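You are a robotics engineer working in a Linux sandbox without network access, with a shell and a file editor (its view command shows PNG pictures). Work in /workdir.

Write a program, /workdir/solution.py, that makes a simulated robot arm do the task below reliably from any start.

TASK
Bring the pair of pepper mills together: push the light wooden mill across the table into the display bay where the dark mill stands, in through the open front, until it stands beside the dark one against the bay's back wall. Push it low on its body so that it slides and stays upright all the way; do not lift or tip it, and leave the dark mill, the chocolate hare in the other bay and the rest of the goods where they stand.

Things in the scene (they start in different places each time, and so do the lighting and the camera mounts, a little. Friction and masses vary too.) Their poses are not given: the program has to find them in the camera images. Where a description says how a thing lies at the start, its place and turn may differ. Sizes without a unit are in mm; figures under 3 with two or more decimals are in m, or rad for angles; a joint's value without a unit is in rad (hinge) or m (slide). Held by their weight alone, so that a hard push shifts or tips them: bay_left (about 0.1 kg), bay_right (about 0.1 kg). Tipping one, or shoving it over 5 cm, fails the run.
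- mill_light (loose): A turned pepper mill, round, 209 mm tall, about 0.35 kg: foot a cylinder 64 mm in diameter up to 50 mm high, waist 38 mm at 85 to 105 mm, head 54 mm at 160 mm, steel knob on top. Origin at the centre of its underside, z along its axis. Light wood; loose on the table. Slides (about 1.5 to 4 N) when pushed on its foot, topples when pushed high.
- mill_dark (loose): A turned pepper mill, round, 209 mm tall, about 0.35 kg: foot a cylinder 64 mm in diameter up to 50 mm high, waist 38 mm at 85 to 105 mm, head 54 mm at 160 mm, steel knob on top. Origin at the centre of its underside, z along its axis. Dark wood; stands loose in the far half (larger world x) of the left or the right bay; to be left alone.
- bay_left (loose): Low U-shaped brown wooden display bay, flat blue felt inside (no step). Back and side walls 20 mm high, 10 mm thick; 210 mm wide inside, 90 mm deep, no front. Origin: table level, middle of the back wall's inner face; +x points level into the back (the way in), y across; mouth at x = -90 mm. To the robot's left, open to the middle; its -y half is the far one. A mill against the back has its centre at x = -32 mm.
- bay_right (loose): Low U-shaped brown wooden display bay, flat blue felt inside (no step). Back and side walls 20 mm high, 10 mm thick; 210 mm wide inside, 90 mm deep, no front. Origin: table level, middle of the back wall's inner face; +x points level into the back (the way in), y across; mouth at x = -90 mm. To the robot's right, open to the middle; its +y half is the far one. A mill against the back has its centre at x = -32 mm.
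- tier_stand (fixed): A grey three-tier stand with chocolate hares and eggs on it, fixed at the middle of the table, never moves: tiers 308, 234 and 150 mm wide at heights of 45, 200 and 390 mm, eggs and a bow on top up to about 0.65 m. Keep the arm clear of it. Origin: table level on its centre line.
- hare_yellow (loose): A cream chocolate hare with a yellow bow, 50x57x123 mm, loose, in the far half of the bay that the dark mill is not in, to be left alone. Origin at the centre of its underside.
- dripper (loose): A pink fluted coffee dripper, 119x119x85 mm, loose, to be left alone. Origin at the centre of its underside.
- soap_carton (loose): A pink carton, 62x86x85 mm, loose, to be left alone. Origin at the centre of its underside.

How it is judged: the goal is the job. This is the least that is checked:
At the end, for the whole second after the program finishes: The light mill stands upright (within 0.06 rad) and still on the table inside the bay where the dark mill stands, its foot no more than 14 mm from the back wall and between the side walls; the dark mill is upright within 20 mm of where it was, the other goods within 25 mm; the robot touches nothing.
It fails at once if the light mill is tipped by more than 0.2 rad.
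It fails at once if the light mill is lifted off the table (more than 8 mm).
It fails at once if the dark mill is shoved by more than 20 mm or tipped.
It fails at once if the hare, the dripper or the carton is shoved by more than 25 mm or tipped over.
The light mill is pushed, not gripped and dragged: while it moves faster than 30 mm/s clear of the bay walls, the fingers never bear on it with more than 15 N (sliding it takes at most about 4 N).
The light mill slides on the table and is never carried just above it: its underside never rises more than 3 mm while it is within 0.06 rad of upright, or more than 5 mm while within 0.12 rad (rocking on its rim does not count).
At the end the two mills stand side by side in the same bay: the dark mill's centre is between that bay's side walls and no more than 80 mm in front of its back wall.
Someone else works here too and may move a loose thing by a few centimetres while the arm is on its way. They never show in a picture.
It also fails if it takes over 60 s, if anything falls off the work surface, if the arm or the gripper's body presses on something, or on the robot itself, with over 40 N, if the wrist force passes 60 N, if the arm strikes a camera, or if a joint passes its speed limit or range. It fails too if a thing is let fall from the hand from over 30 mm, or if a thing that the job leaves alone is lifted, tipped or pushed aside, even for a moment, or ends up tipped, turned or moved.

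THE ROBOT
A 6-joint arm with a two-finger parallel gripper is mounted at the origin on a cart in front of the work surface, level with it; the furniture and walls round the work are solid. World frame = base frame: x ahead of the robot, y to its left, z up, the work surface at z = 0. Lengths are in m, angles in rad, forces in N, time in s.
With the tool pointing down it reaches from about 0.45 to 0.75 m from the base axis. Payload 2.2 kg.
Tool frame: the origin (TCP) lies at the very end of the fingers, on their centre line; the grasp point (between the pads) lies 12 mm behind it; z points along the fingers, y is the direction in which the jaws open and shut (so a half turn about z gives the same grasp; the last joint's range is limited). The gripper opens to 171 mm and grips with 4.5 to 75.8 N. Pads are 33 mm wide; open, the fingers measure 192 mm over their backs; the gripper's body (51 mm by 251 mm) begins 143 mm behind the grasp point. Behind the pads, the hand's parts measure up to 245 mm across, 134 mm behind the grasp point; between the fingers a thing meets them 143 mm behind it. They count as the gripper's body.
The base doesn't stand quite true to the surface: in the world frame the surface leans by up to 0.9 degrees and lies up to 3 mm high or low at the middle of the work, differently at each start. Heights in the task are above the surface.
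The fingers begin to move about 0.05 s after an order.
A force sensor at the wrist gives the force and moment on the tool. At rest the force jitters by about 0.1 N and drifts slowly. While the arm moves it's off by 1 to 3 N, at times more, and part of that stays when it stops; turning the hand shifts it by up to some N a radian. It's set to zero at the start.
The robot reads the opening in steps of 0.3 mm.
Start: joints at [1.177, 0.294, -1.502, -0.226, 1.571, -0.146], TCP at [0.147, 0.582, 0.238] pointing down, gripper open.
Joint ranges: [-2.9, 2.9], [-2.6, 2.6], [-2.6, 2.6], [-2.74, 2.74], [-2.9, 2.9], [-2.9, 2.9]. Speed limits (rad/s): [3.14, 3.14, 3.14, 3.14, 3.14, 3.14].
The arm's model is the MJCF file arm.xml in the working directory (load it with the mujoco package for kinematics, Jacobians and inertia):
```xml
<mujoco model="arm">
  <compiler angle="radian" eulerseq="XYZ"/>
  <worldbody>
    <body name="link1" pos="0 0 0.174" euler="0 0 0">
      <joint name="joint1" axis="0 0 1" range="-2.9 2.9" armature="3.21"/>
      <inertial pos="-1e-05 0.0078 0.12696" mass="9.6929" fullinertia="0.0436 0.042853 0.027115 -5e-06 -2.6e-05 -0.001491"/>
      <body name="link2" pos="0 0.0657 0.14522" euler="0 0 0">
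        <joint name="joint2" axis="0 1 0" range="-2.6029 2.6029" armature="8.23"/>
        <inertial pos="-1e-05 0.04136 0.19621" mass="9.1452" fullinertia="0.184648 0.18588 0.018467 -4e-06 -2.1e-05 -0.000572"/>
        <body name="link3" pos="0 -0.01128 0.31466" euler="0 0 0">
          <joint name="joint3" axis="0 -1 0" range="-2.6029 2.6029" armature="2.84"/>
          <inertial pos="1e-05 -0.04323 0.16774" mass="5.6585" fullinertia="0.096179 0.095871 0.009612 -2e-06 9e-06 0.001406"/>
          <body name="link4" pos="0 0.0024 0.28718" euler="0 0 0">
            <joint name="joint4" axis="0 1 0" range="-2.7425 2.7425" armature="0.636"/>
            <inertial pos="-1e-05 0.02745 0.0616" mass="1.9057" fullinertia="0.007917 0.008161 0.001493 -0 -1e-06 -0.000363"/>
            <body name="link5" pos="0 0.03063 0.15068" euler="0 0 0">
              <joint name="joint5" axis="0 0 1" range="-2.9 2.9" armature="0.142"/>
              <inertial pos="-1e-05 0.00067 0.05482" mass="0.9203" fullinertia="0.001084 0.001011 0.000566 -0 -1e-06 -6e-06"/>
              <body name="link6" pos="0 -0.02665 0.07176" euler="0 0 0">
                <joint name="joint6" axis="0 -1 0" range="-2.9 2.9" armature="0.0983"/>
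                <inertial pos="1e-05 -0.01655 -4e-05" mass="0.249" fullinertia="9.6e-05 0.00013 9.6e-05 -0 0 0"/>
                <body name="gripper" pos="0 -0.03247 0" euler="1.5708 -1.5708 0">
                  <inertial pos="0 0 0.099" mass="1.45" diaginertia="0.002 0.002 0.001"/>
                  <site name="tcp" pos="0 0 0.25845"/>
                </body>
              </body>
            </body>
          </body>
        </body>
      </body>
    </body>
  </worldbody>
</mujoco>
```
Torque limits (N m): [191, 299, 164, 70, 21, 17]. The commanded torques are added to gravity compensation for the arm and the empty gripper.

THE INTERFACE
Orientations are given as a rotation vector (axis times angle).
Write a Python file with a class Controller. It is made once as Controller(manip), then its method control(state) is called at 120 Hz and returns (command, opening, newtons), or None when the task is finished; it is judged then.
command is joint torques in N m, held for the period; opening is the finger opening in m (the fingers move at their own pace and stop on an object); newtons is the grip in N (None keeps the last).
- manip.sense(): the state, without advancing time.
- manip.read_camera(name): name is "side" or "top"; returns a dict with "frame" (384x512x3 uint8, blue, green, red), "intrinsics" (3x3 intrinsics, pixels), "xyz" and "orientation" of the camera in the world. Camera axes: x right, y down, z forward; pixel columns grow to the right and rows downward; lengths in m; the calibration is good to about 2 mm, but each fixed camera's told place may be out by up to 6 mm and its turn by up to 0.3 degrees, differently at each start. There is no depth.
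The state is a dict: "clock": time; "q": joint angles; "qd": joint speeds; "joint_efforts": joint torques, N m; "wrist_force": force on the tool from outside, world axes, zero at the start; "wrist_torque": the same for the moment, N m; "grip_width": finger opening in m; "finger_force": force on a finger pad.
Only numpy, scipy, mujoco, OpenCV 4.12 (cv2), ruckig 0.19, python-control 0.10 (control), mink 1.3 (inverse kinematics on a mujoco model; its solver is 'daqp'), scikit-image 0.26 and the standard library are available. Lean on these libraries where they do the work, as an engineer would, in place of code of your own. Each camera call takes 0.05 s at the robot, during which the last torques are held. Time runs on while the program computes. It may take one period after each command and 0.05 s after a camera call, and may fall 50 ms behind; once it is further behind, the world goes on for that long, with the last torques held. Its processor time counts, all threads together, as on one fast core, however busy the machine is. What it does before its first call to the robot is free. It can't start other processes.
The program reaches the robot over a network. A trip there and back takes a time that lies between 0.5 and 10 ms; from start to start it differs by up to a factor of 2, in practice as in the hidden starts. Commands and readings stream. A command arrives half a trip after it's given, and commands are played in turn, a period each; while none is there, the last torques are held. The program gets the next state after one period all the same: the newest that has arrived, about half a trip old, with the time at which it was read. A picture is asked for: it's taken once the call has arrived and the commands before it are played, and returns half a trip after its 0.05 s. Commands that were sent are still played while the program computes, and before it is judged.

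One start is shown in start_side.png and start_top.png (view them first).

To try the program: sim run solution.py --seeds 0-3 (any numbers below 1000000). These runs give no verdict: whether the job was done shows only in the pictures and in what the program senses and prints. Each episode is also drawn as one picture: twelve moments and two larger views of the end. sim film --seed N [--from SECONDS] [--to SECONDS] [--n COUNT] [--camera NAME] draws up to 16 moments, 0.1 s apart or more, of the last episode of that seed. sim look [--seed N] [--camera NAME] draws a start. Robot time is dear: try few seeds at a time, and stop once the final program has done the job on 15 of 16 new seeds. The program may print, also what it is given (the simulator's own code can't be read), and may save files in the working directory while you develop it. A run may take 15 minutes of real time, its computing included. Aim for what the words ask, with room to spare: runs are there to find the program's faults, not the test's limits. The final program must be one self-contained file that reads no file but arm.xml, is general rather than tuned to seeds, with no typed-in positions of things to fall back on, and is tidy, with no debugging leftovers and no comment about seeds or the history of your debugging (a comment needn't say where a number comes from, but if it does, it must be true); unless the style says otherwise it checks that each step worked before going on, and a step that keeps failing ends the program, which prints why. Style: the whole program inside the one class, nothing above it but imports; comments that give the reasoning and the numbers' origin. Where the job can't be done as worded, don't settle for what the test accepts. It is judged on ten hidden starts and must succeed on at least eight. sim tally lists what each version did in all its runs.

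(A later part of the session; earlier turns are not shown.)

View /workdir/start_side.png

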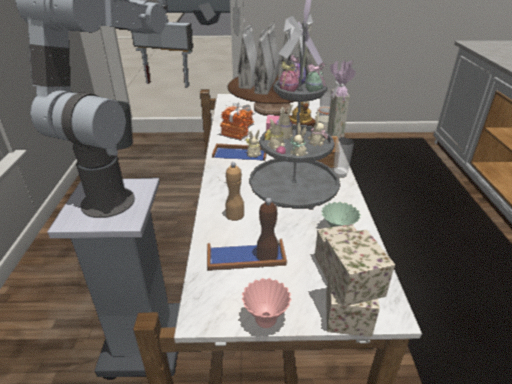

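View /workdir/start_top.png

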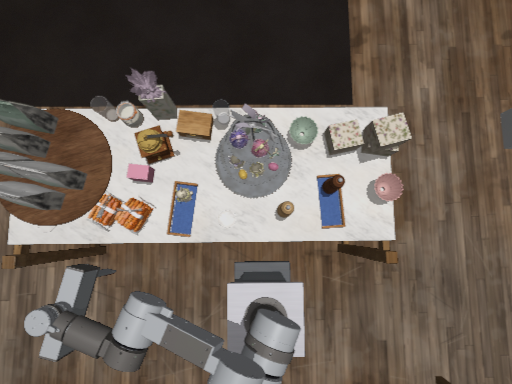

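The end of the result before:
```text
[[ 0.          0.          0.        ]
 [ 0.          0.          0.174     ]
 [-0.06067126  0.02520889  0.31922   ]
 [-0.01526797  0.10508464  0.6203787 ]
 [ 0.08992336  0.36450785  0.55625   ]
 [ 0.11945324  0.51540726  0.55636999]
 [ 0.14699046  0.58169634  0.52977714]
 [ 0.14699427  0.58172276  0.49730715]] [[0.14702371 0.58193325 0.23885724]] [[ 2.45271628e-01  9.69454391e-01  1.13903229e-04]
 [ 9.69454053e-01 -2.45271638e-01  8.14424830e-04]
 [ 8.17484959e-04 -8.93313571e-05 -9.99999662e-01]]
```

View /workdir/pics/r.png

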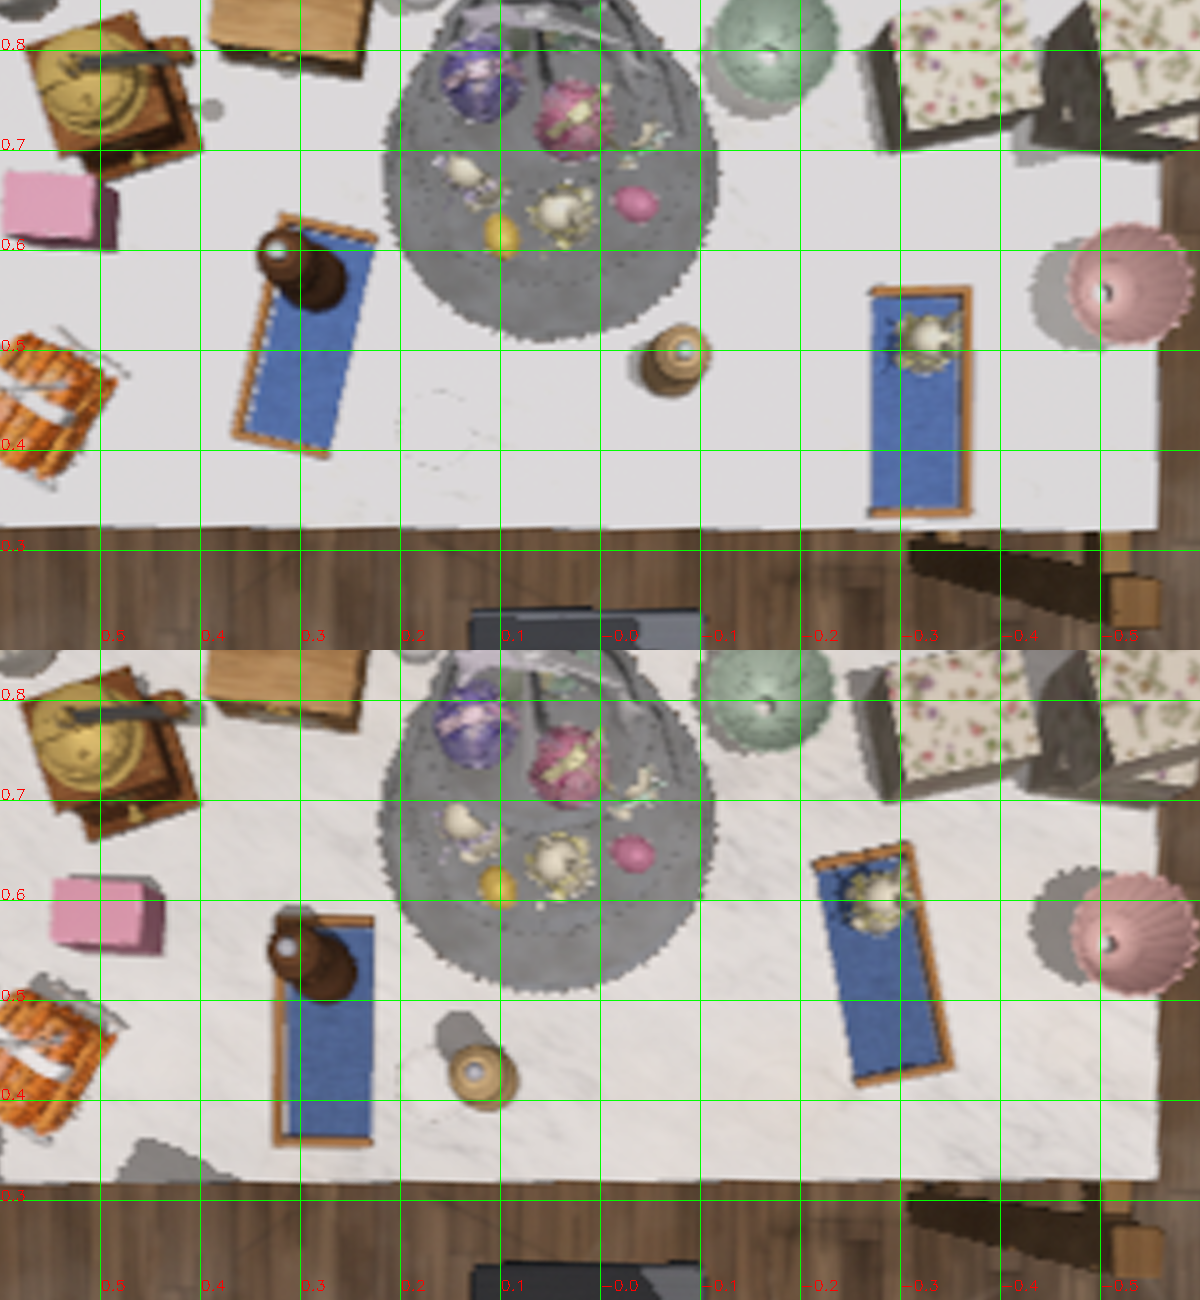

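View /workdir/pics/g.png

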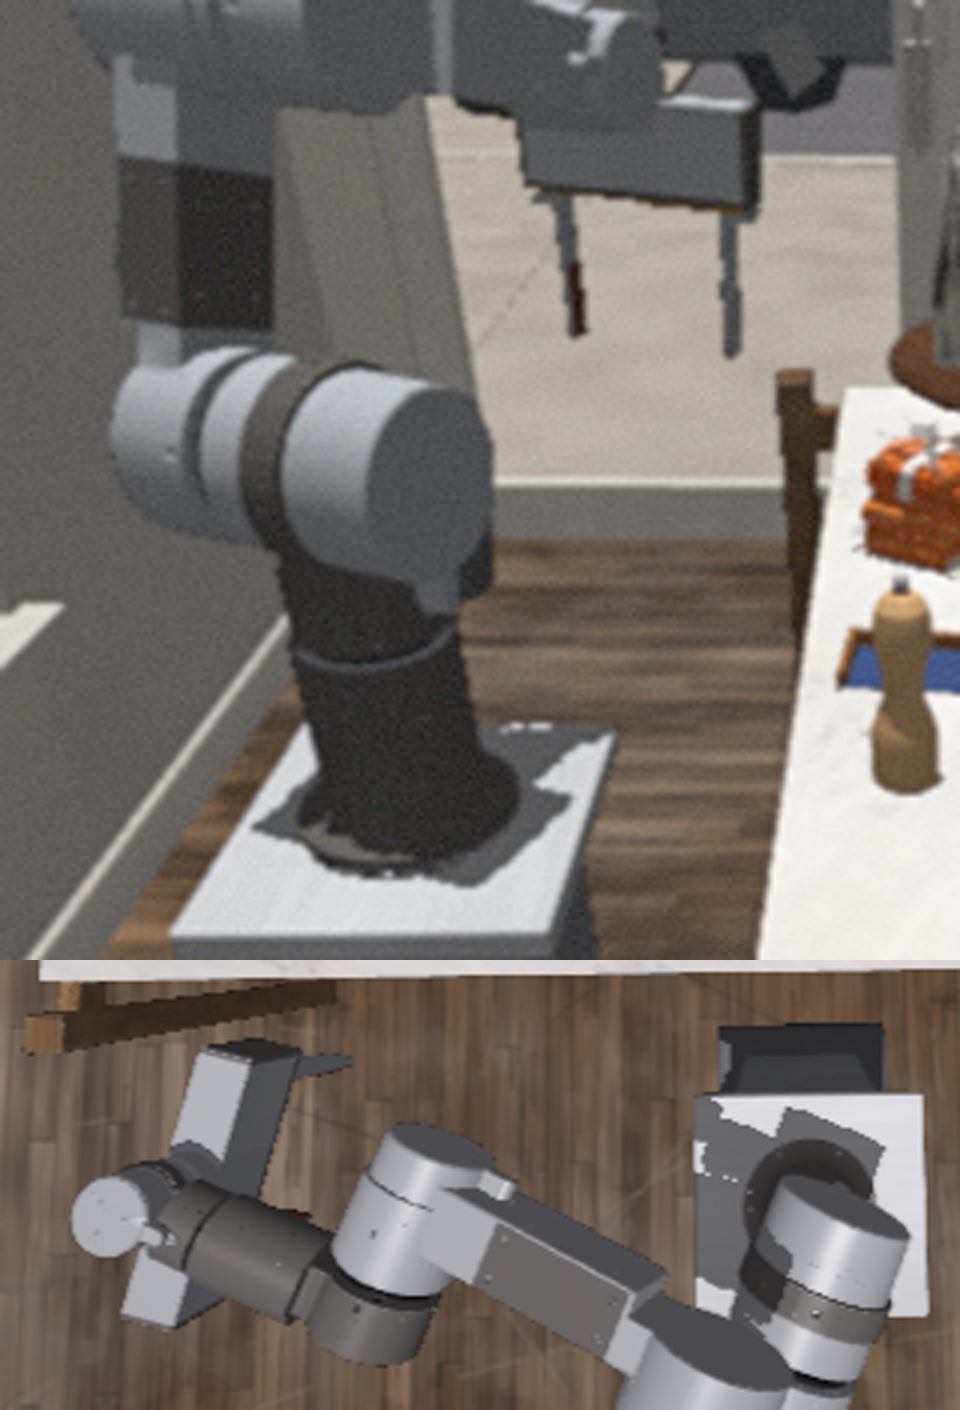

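```bash
cd /workdir; cat > dev/probe.py <<'E'
import numpy as np, pickle, mujoco
class Controller:
    def __init__(s, manip):
        s.man=manip; s.m=mujoco.MjModel.from_xml_path('arm.xml'); s.d=mujoco.MjData(s.m)
        s.g=s.run(); s.log=[]; s.pics=[]; s.I=np.zeros(6); s.w=0.046
    def control(s, st):
        s.st=st
        try: q,v,a=next(s.g)
        except StopIteration:
            pickle.dump((s.log,s.pics),open('/workdir/data/probe.pkl','wb')); return None
        m,d=s.m,s.d; d.qpos[:]=st['q']; d.qvel[:]=0; mujoco.mj_forward(m,d); g=d.qfrc_bias.copy()
        M=np.zeros((6,6)); mujoco.mj_fullM(m,d,M) if False else None
        for i in range(6):
            e=np.zeros(6);e[i]=1;mujoco.mj_mulM(m,d,M[i],e)
        w=12.; e=q-st['q']; s.I+=e/120
        tau=M@(a+w*w*e+2*.8*w*(v-st['qd'])+w**3*.2*s.I)
        s.log.append(np.r_[st['clock'],q,v,st['q'],st['qd'],tau,st['joint_efforts']-g,st['wrist_force'],M@a,st['grip_width']])
        return tau,s.w,10.
    def mv(s,b,T):
        a=s.q.copy(); b=np.array(b)
        for t in np.arange(0,1,1/120/T):
            yield a+(b-a)*(10*t**3-15*t**4+6*t**5),(b-a)*(30*t**2-60*t**3+30*t**4)/T,(b-a)*(60*t-180*t**2+120*t**3)/T/T
        s.q=b
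    def pic(s):
        yield from s.mv(s.q,.6)
        for n in('side','top'):
            s.pics.append((n,s.man.read_camera(n),s.st['q'].copy()))
            yield from s.mv(s.q,.2)
    def run(s):
        s.q=s.st['q'].copy()
        yield from s.pic()
        yield from s.mv([1.177,-0.35,-2.1,-0.18,1.571,-0.146],2.5)
        yield from s.pic()
        yield from s.mv([-0.15,-0.75,-2.2,0.12,1.571,-1.571],3.5)
        yield from s.pic()
        yield from s.mv([-0.9,-0.45,-2.3,-0.28,1.2,-0.3],3)
        yield from s.pic()
        yield from s.mv([-1.0,-0.35,-2.2,-0.18,1.35,-0.15],3)
        yield from s.mv([-0.9,-0.45,-2.3,-0.28,1.2,-0.3],3)
E
python - <<'E'
import mujoco,numpy as np
m=mujoco.MjModel.from_xml_path('/workdir/arm.xml');d=mujoco.MjData(m)
print(mujoco.__version__)
for q in ([1.177,-0.35,-2.1,-0.18,1.571,-0.146],[-0.15,-0.75,-2.2,0.12,1.571,-1.571],[-0.9,-0.45,-2.3,-0.28,1.2,-0.3],[-1.0,-0.35,-2.2,-0.18,1.35,-0.15]):
  d.qpos[:]=q;mujoco.mj_forward(m,d)
  print(d.site_xpos.round(3),d.site_xmat.reshape(3,3).T.round(2)[1:].ravel(),d.xpos[4].round(3))
E
```

```text
3.10.0
[[0.072 0.401 0.246]] [ 0.97 -0.25 -0.    0.    0.   -1.  ] [0.015 0.183 0.564]
[[0.303 0.043 0.267]] [ 0.99 -0.15  0.    0.    0.   -1.  ] [0.078 0.046 0.584]
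[[ 0.203 -0.301  0.228]] [-0.51 -0.78  0.35 -0.28 -0.23 -0.93] [ 0.131 -0.074  0.523]
[[ 0.209 -0.292  0.205]] [-0.72 -0.66  0.2  -0.24 -0.04 -0.97] [ 0.139 -0.111  0.536]
```

```bash
cd /workdir; sim run dev/probe.py --seeds 20; cat > dev/pl.py <<'E'
import pickle,numpy as np,cv2
log,pics=pickle.load(open('data/probe.pkl','rb'));L=np.array(log)
t=L[:,0];qd,vd,q,v,tau,eff=[L[:,1+6*i:7+6*i] for i in range(6)];F=L[:,37:40];Ma=L[:,40:46]
def plot(rows,fn):
    W,H=1800,150;im=np.full((H*len(rows),W,3),255,'u1')
    for i,(n,ys) in enumerate(rows):
        lo=min(y.min() for y in ys);hi=max(y.max() for y in ys)
        cv2.line(im,(0,int(H*i+H-5-(0-lo)/(hi-lo)*(H-10))),(W,int(H*i+H-5-(0-lo)/(hi-lo)*(H-10))),(200,200,200))
        for y,c in zip(ys,[(200,0,0),(0,0,200),(0,150,0)]):
            cv2.polylines(im,[np.c_[t/t[-1]*W,H*i+H-5-(y-lo)/(hi-lo)*(H-10)].astype('i4')],False,c)
        cv2.putText(im,f'{n} {lo:.4f} {hi:.4f}',(0,H*i+15),0,.5,(0,0,0))
    cv2.imwrite(fn,im)
plot([(f'e{i+1}',[qd[:,i]-q[:,i]]) for i in range(6)]+[(f'tau{i+1}',[tau[:,i]-Ma[:,i],vd[:,i]*5]) for i in range(6)]+[('F',list(F.T))],'pics/p.png')
print(t[-1],np.diff(t)[:100].round(4),L[-1,-1])
cv2.imwrite('pics/g.png',np.vstack([np.hstack([cv2.resize(p[1]['frame'],None,fx=1.9,fy=1.9,interpolation=cv2.INTER_CUBIC) for p in pics[i:i+2]]) for i in (2,4,6)]))
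E
python dev/pl.py
```

View /workdir/pics/p.png

View /workdir/pics/g.png

```text
seed 20: ran (20.82 s, 0.09 s of it while the program computed)
  peaks (forces smoothed over 0.04 s; joint_speed as a share of its limit): {'wrist_N': 2.5, 'joint_speed': 0.25}
seed 20 drawn, picture: /workdir/pics/film_17_20.png
1 run
19.425 [0.0083 0.0084 0.0083 0.0083 0.0084 0.0083 0.0083 0.0084 0.0083 0.0083
 0.0084 0.0083 0.0083 0.0084 0.0083 0.0083 0.0084 0.0083 0.0083 0.0084
 0.0083 0.0083 0.0084 0.0083 0.0083 0.0084 0.0083 0.0083 0.0084 0.0083
 0.0083 0.0084 0.0083 0.0083 0.0084 0.0083 0.0083 0.0084 0.0083 0.0083
 0.0084 0.0083 0.0083 0.0084 0.0083 0.0083 0.0084 0.0083 0.0083 0.0084
 0.0083 0.0083 0.0084 0.0083 0.0083 0.0084 0.0083 0.0083 0.0084 0.0083
 0.0083 0.0084 0.0083 0.0083 0.0084 0.0083 0.0083 0.0084 0.0083 0.0083
 0.0084 0.0083 0.0583 0.0084 0.0083 0.0083 0.0084 0.0083 0.0083 0.0084
 0.0083 0.0083 0.0084 0.0083 0.0083 0.0084 0.0083 0.0083 0.0084 0.0083
 0.0083 0.0084 0.0083 0.0083 0.0084 0.0083 0.0667 0.0083 0.0083 0.0084] 0.046068000000000005
```

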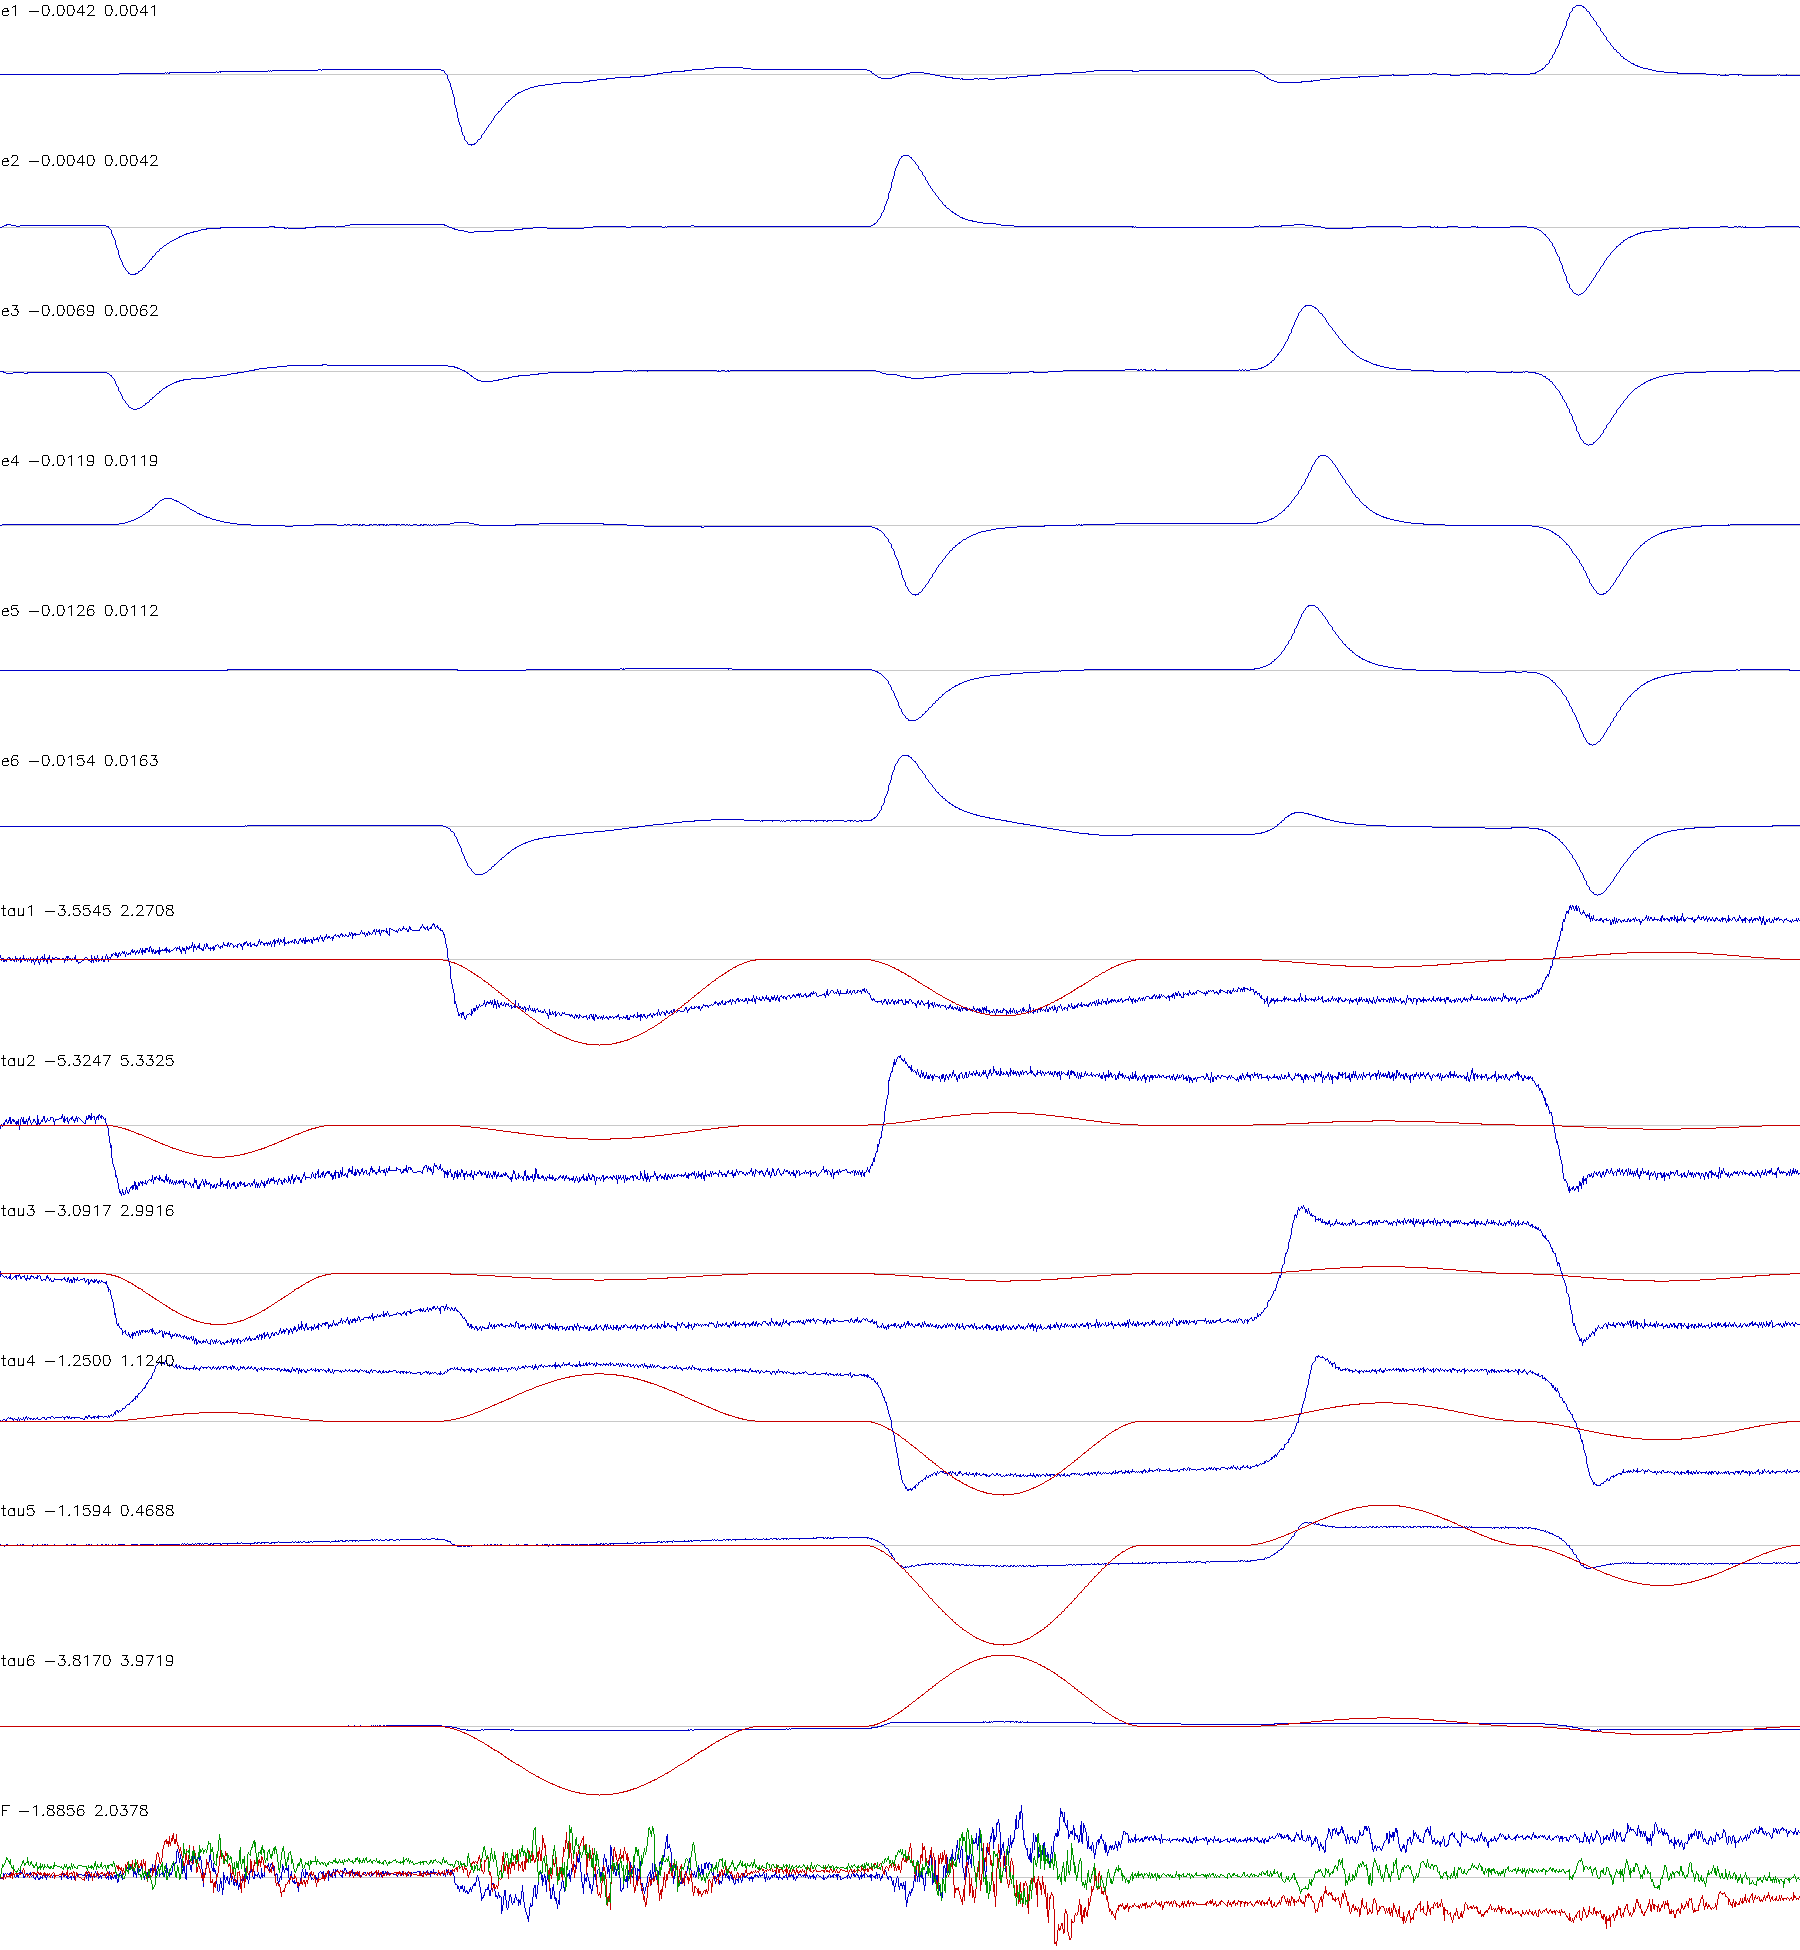

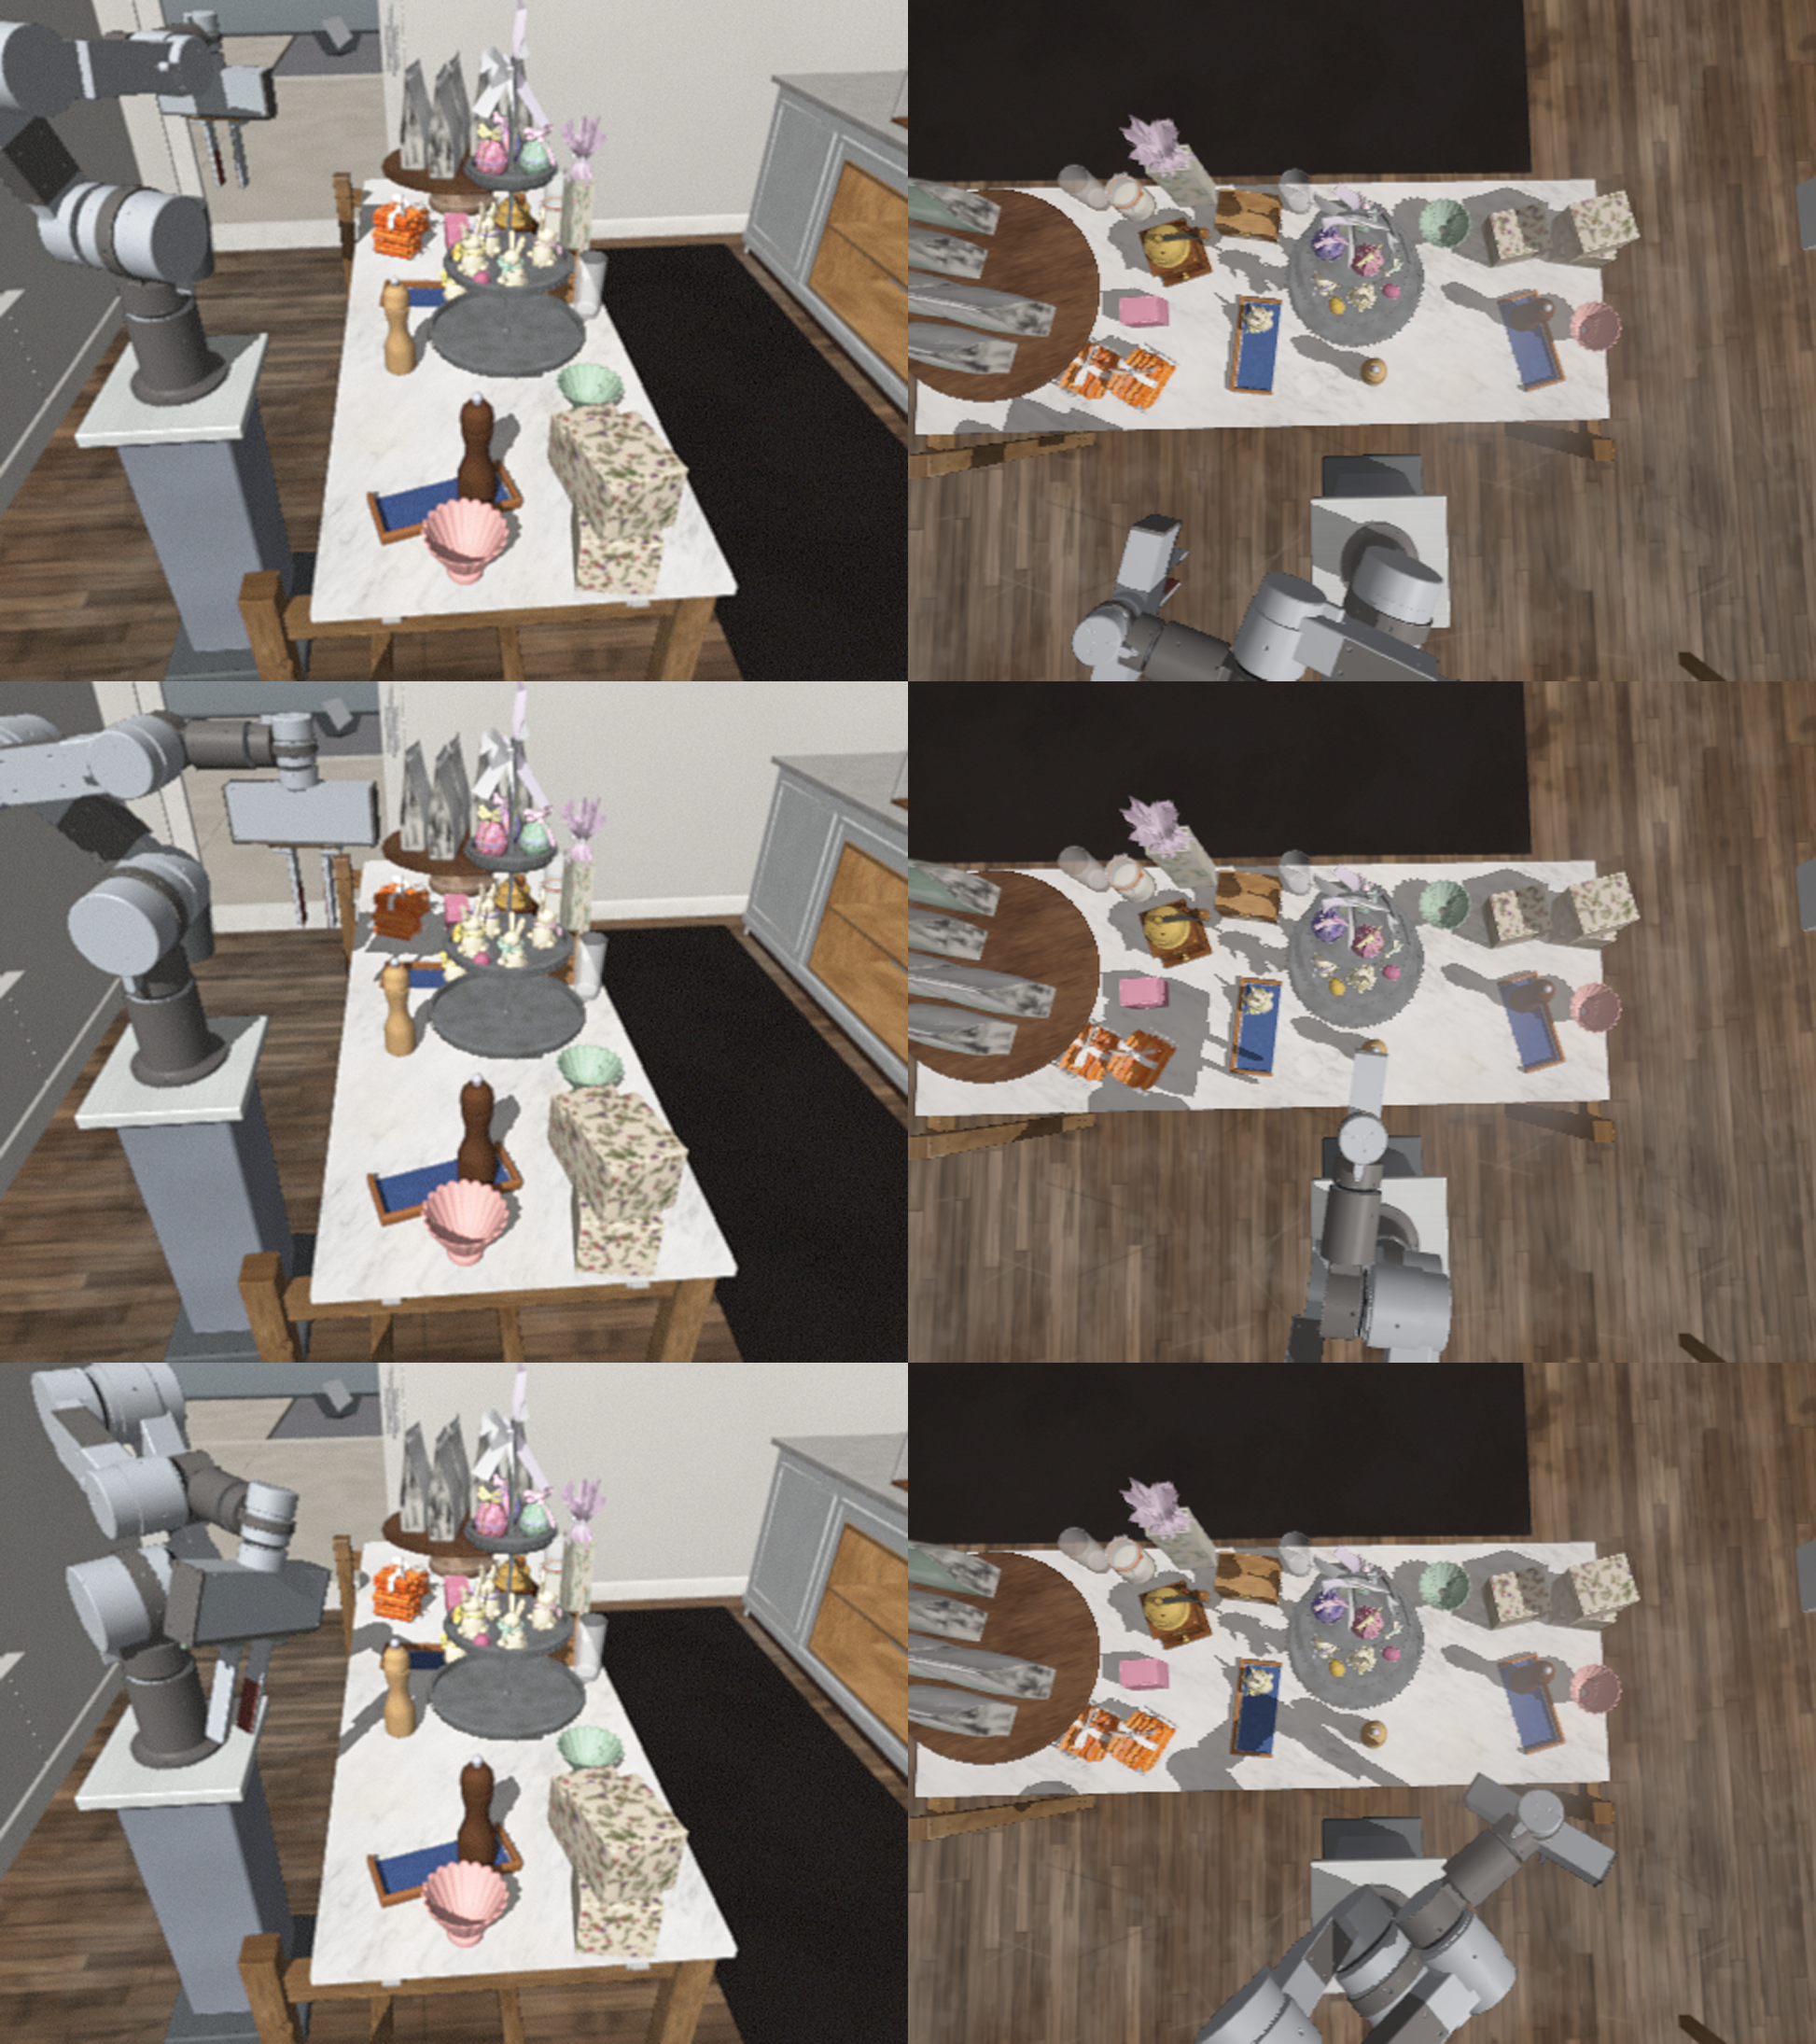

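```bash
cd /workdir; cat > dev/ov.py <<'E'
import pickle,numpy as np,cv2,mujoco
from scipy.spatial.transform import Rotation as R
log,pics=pickle.load(open('data/probe.pkl','rb'))
m=mujoco.MjModel.from_xml_path('arm.xml');d=mujoco.MjData(m)
S=4
def proj(c,P):
    p=(P-c['xyz'])@R.from_rotvec(c['orientation']).as_matrix()@c['intrinsics'].T
    return ((p[:,:2]/p[:,2:]+.5)*S-.5).astype('i4')
def circ(b,ax,c,r):
    t=np.linspace(0,6.283,40);P=np.zeros((40,3));o=[i for i in range(3) if i!=ax]
    P[:,o[0]]=r*np.cos(t);P[:,o[1]]=r*np.sin(t);return (P+c)@d.xmat[b].reshape(3,3).T+d.xpos[b]
out=[]
for k,(x0,y0) in ((4,(0,0)),(6,(0,0)),(0,(0,0)),(5,(160,144)),(7,(200,144)),(1,(20,144))):
    n,c,q=pics[k];d.qpos[:]=q;mujoco.mj_forward(m,d)
    im=cv2.resize(c['frame'],None,fx=S,fy=S,interpolation=cv2.INTER_CUBIC)
    C=[circ(0,2,[0,0,z],.065) for z in(0.02,.174)]+[circ(2,1,[0,y,0],.075) for y in(-.16,0,.1)]+[circ(4,1,[0,y,0],.055) for y in(-.11,0,.08)]+[circ(5,2,[0,0,z],.04) for z in(0,-.06)]+[circ(6,1,[0,y,0],.035) for y in(-.03,.08)]
    G=lambda P:np.array(P)@d.xmat[7].reshape(3,3).T+d.site_xpos[0]
    for x in(-.0255,.0255): C.append(G([[x,-.1255,-.155],[x,.1255,-.155],[x,.1255,-.258],[x,-.1255,-.258]]))
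    for y in(-.023,.023): C.append(G([[-.0165,y,0],[.0165,y,0],[.0165,y,-.07],[-.0165,y,-.07]]))
    for P in C: cv2.polylines(im,[proj(c,P)],True,(0,255,0))
    out.append(im[y0*S:(y0+240)*S,x0*S:(x0+230)*S])
cv2.imwrite('pics/g.png',cv2.resize(np.vstack([np.hstack(out[:3]),np.hstack(out[3:])]),None,fx=.72,fy=.72,interpolation=cv2.INTER_AREA))
E
python dev/ov.py
```

View /workdir/pics/g.png

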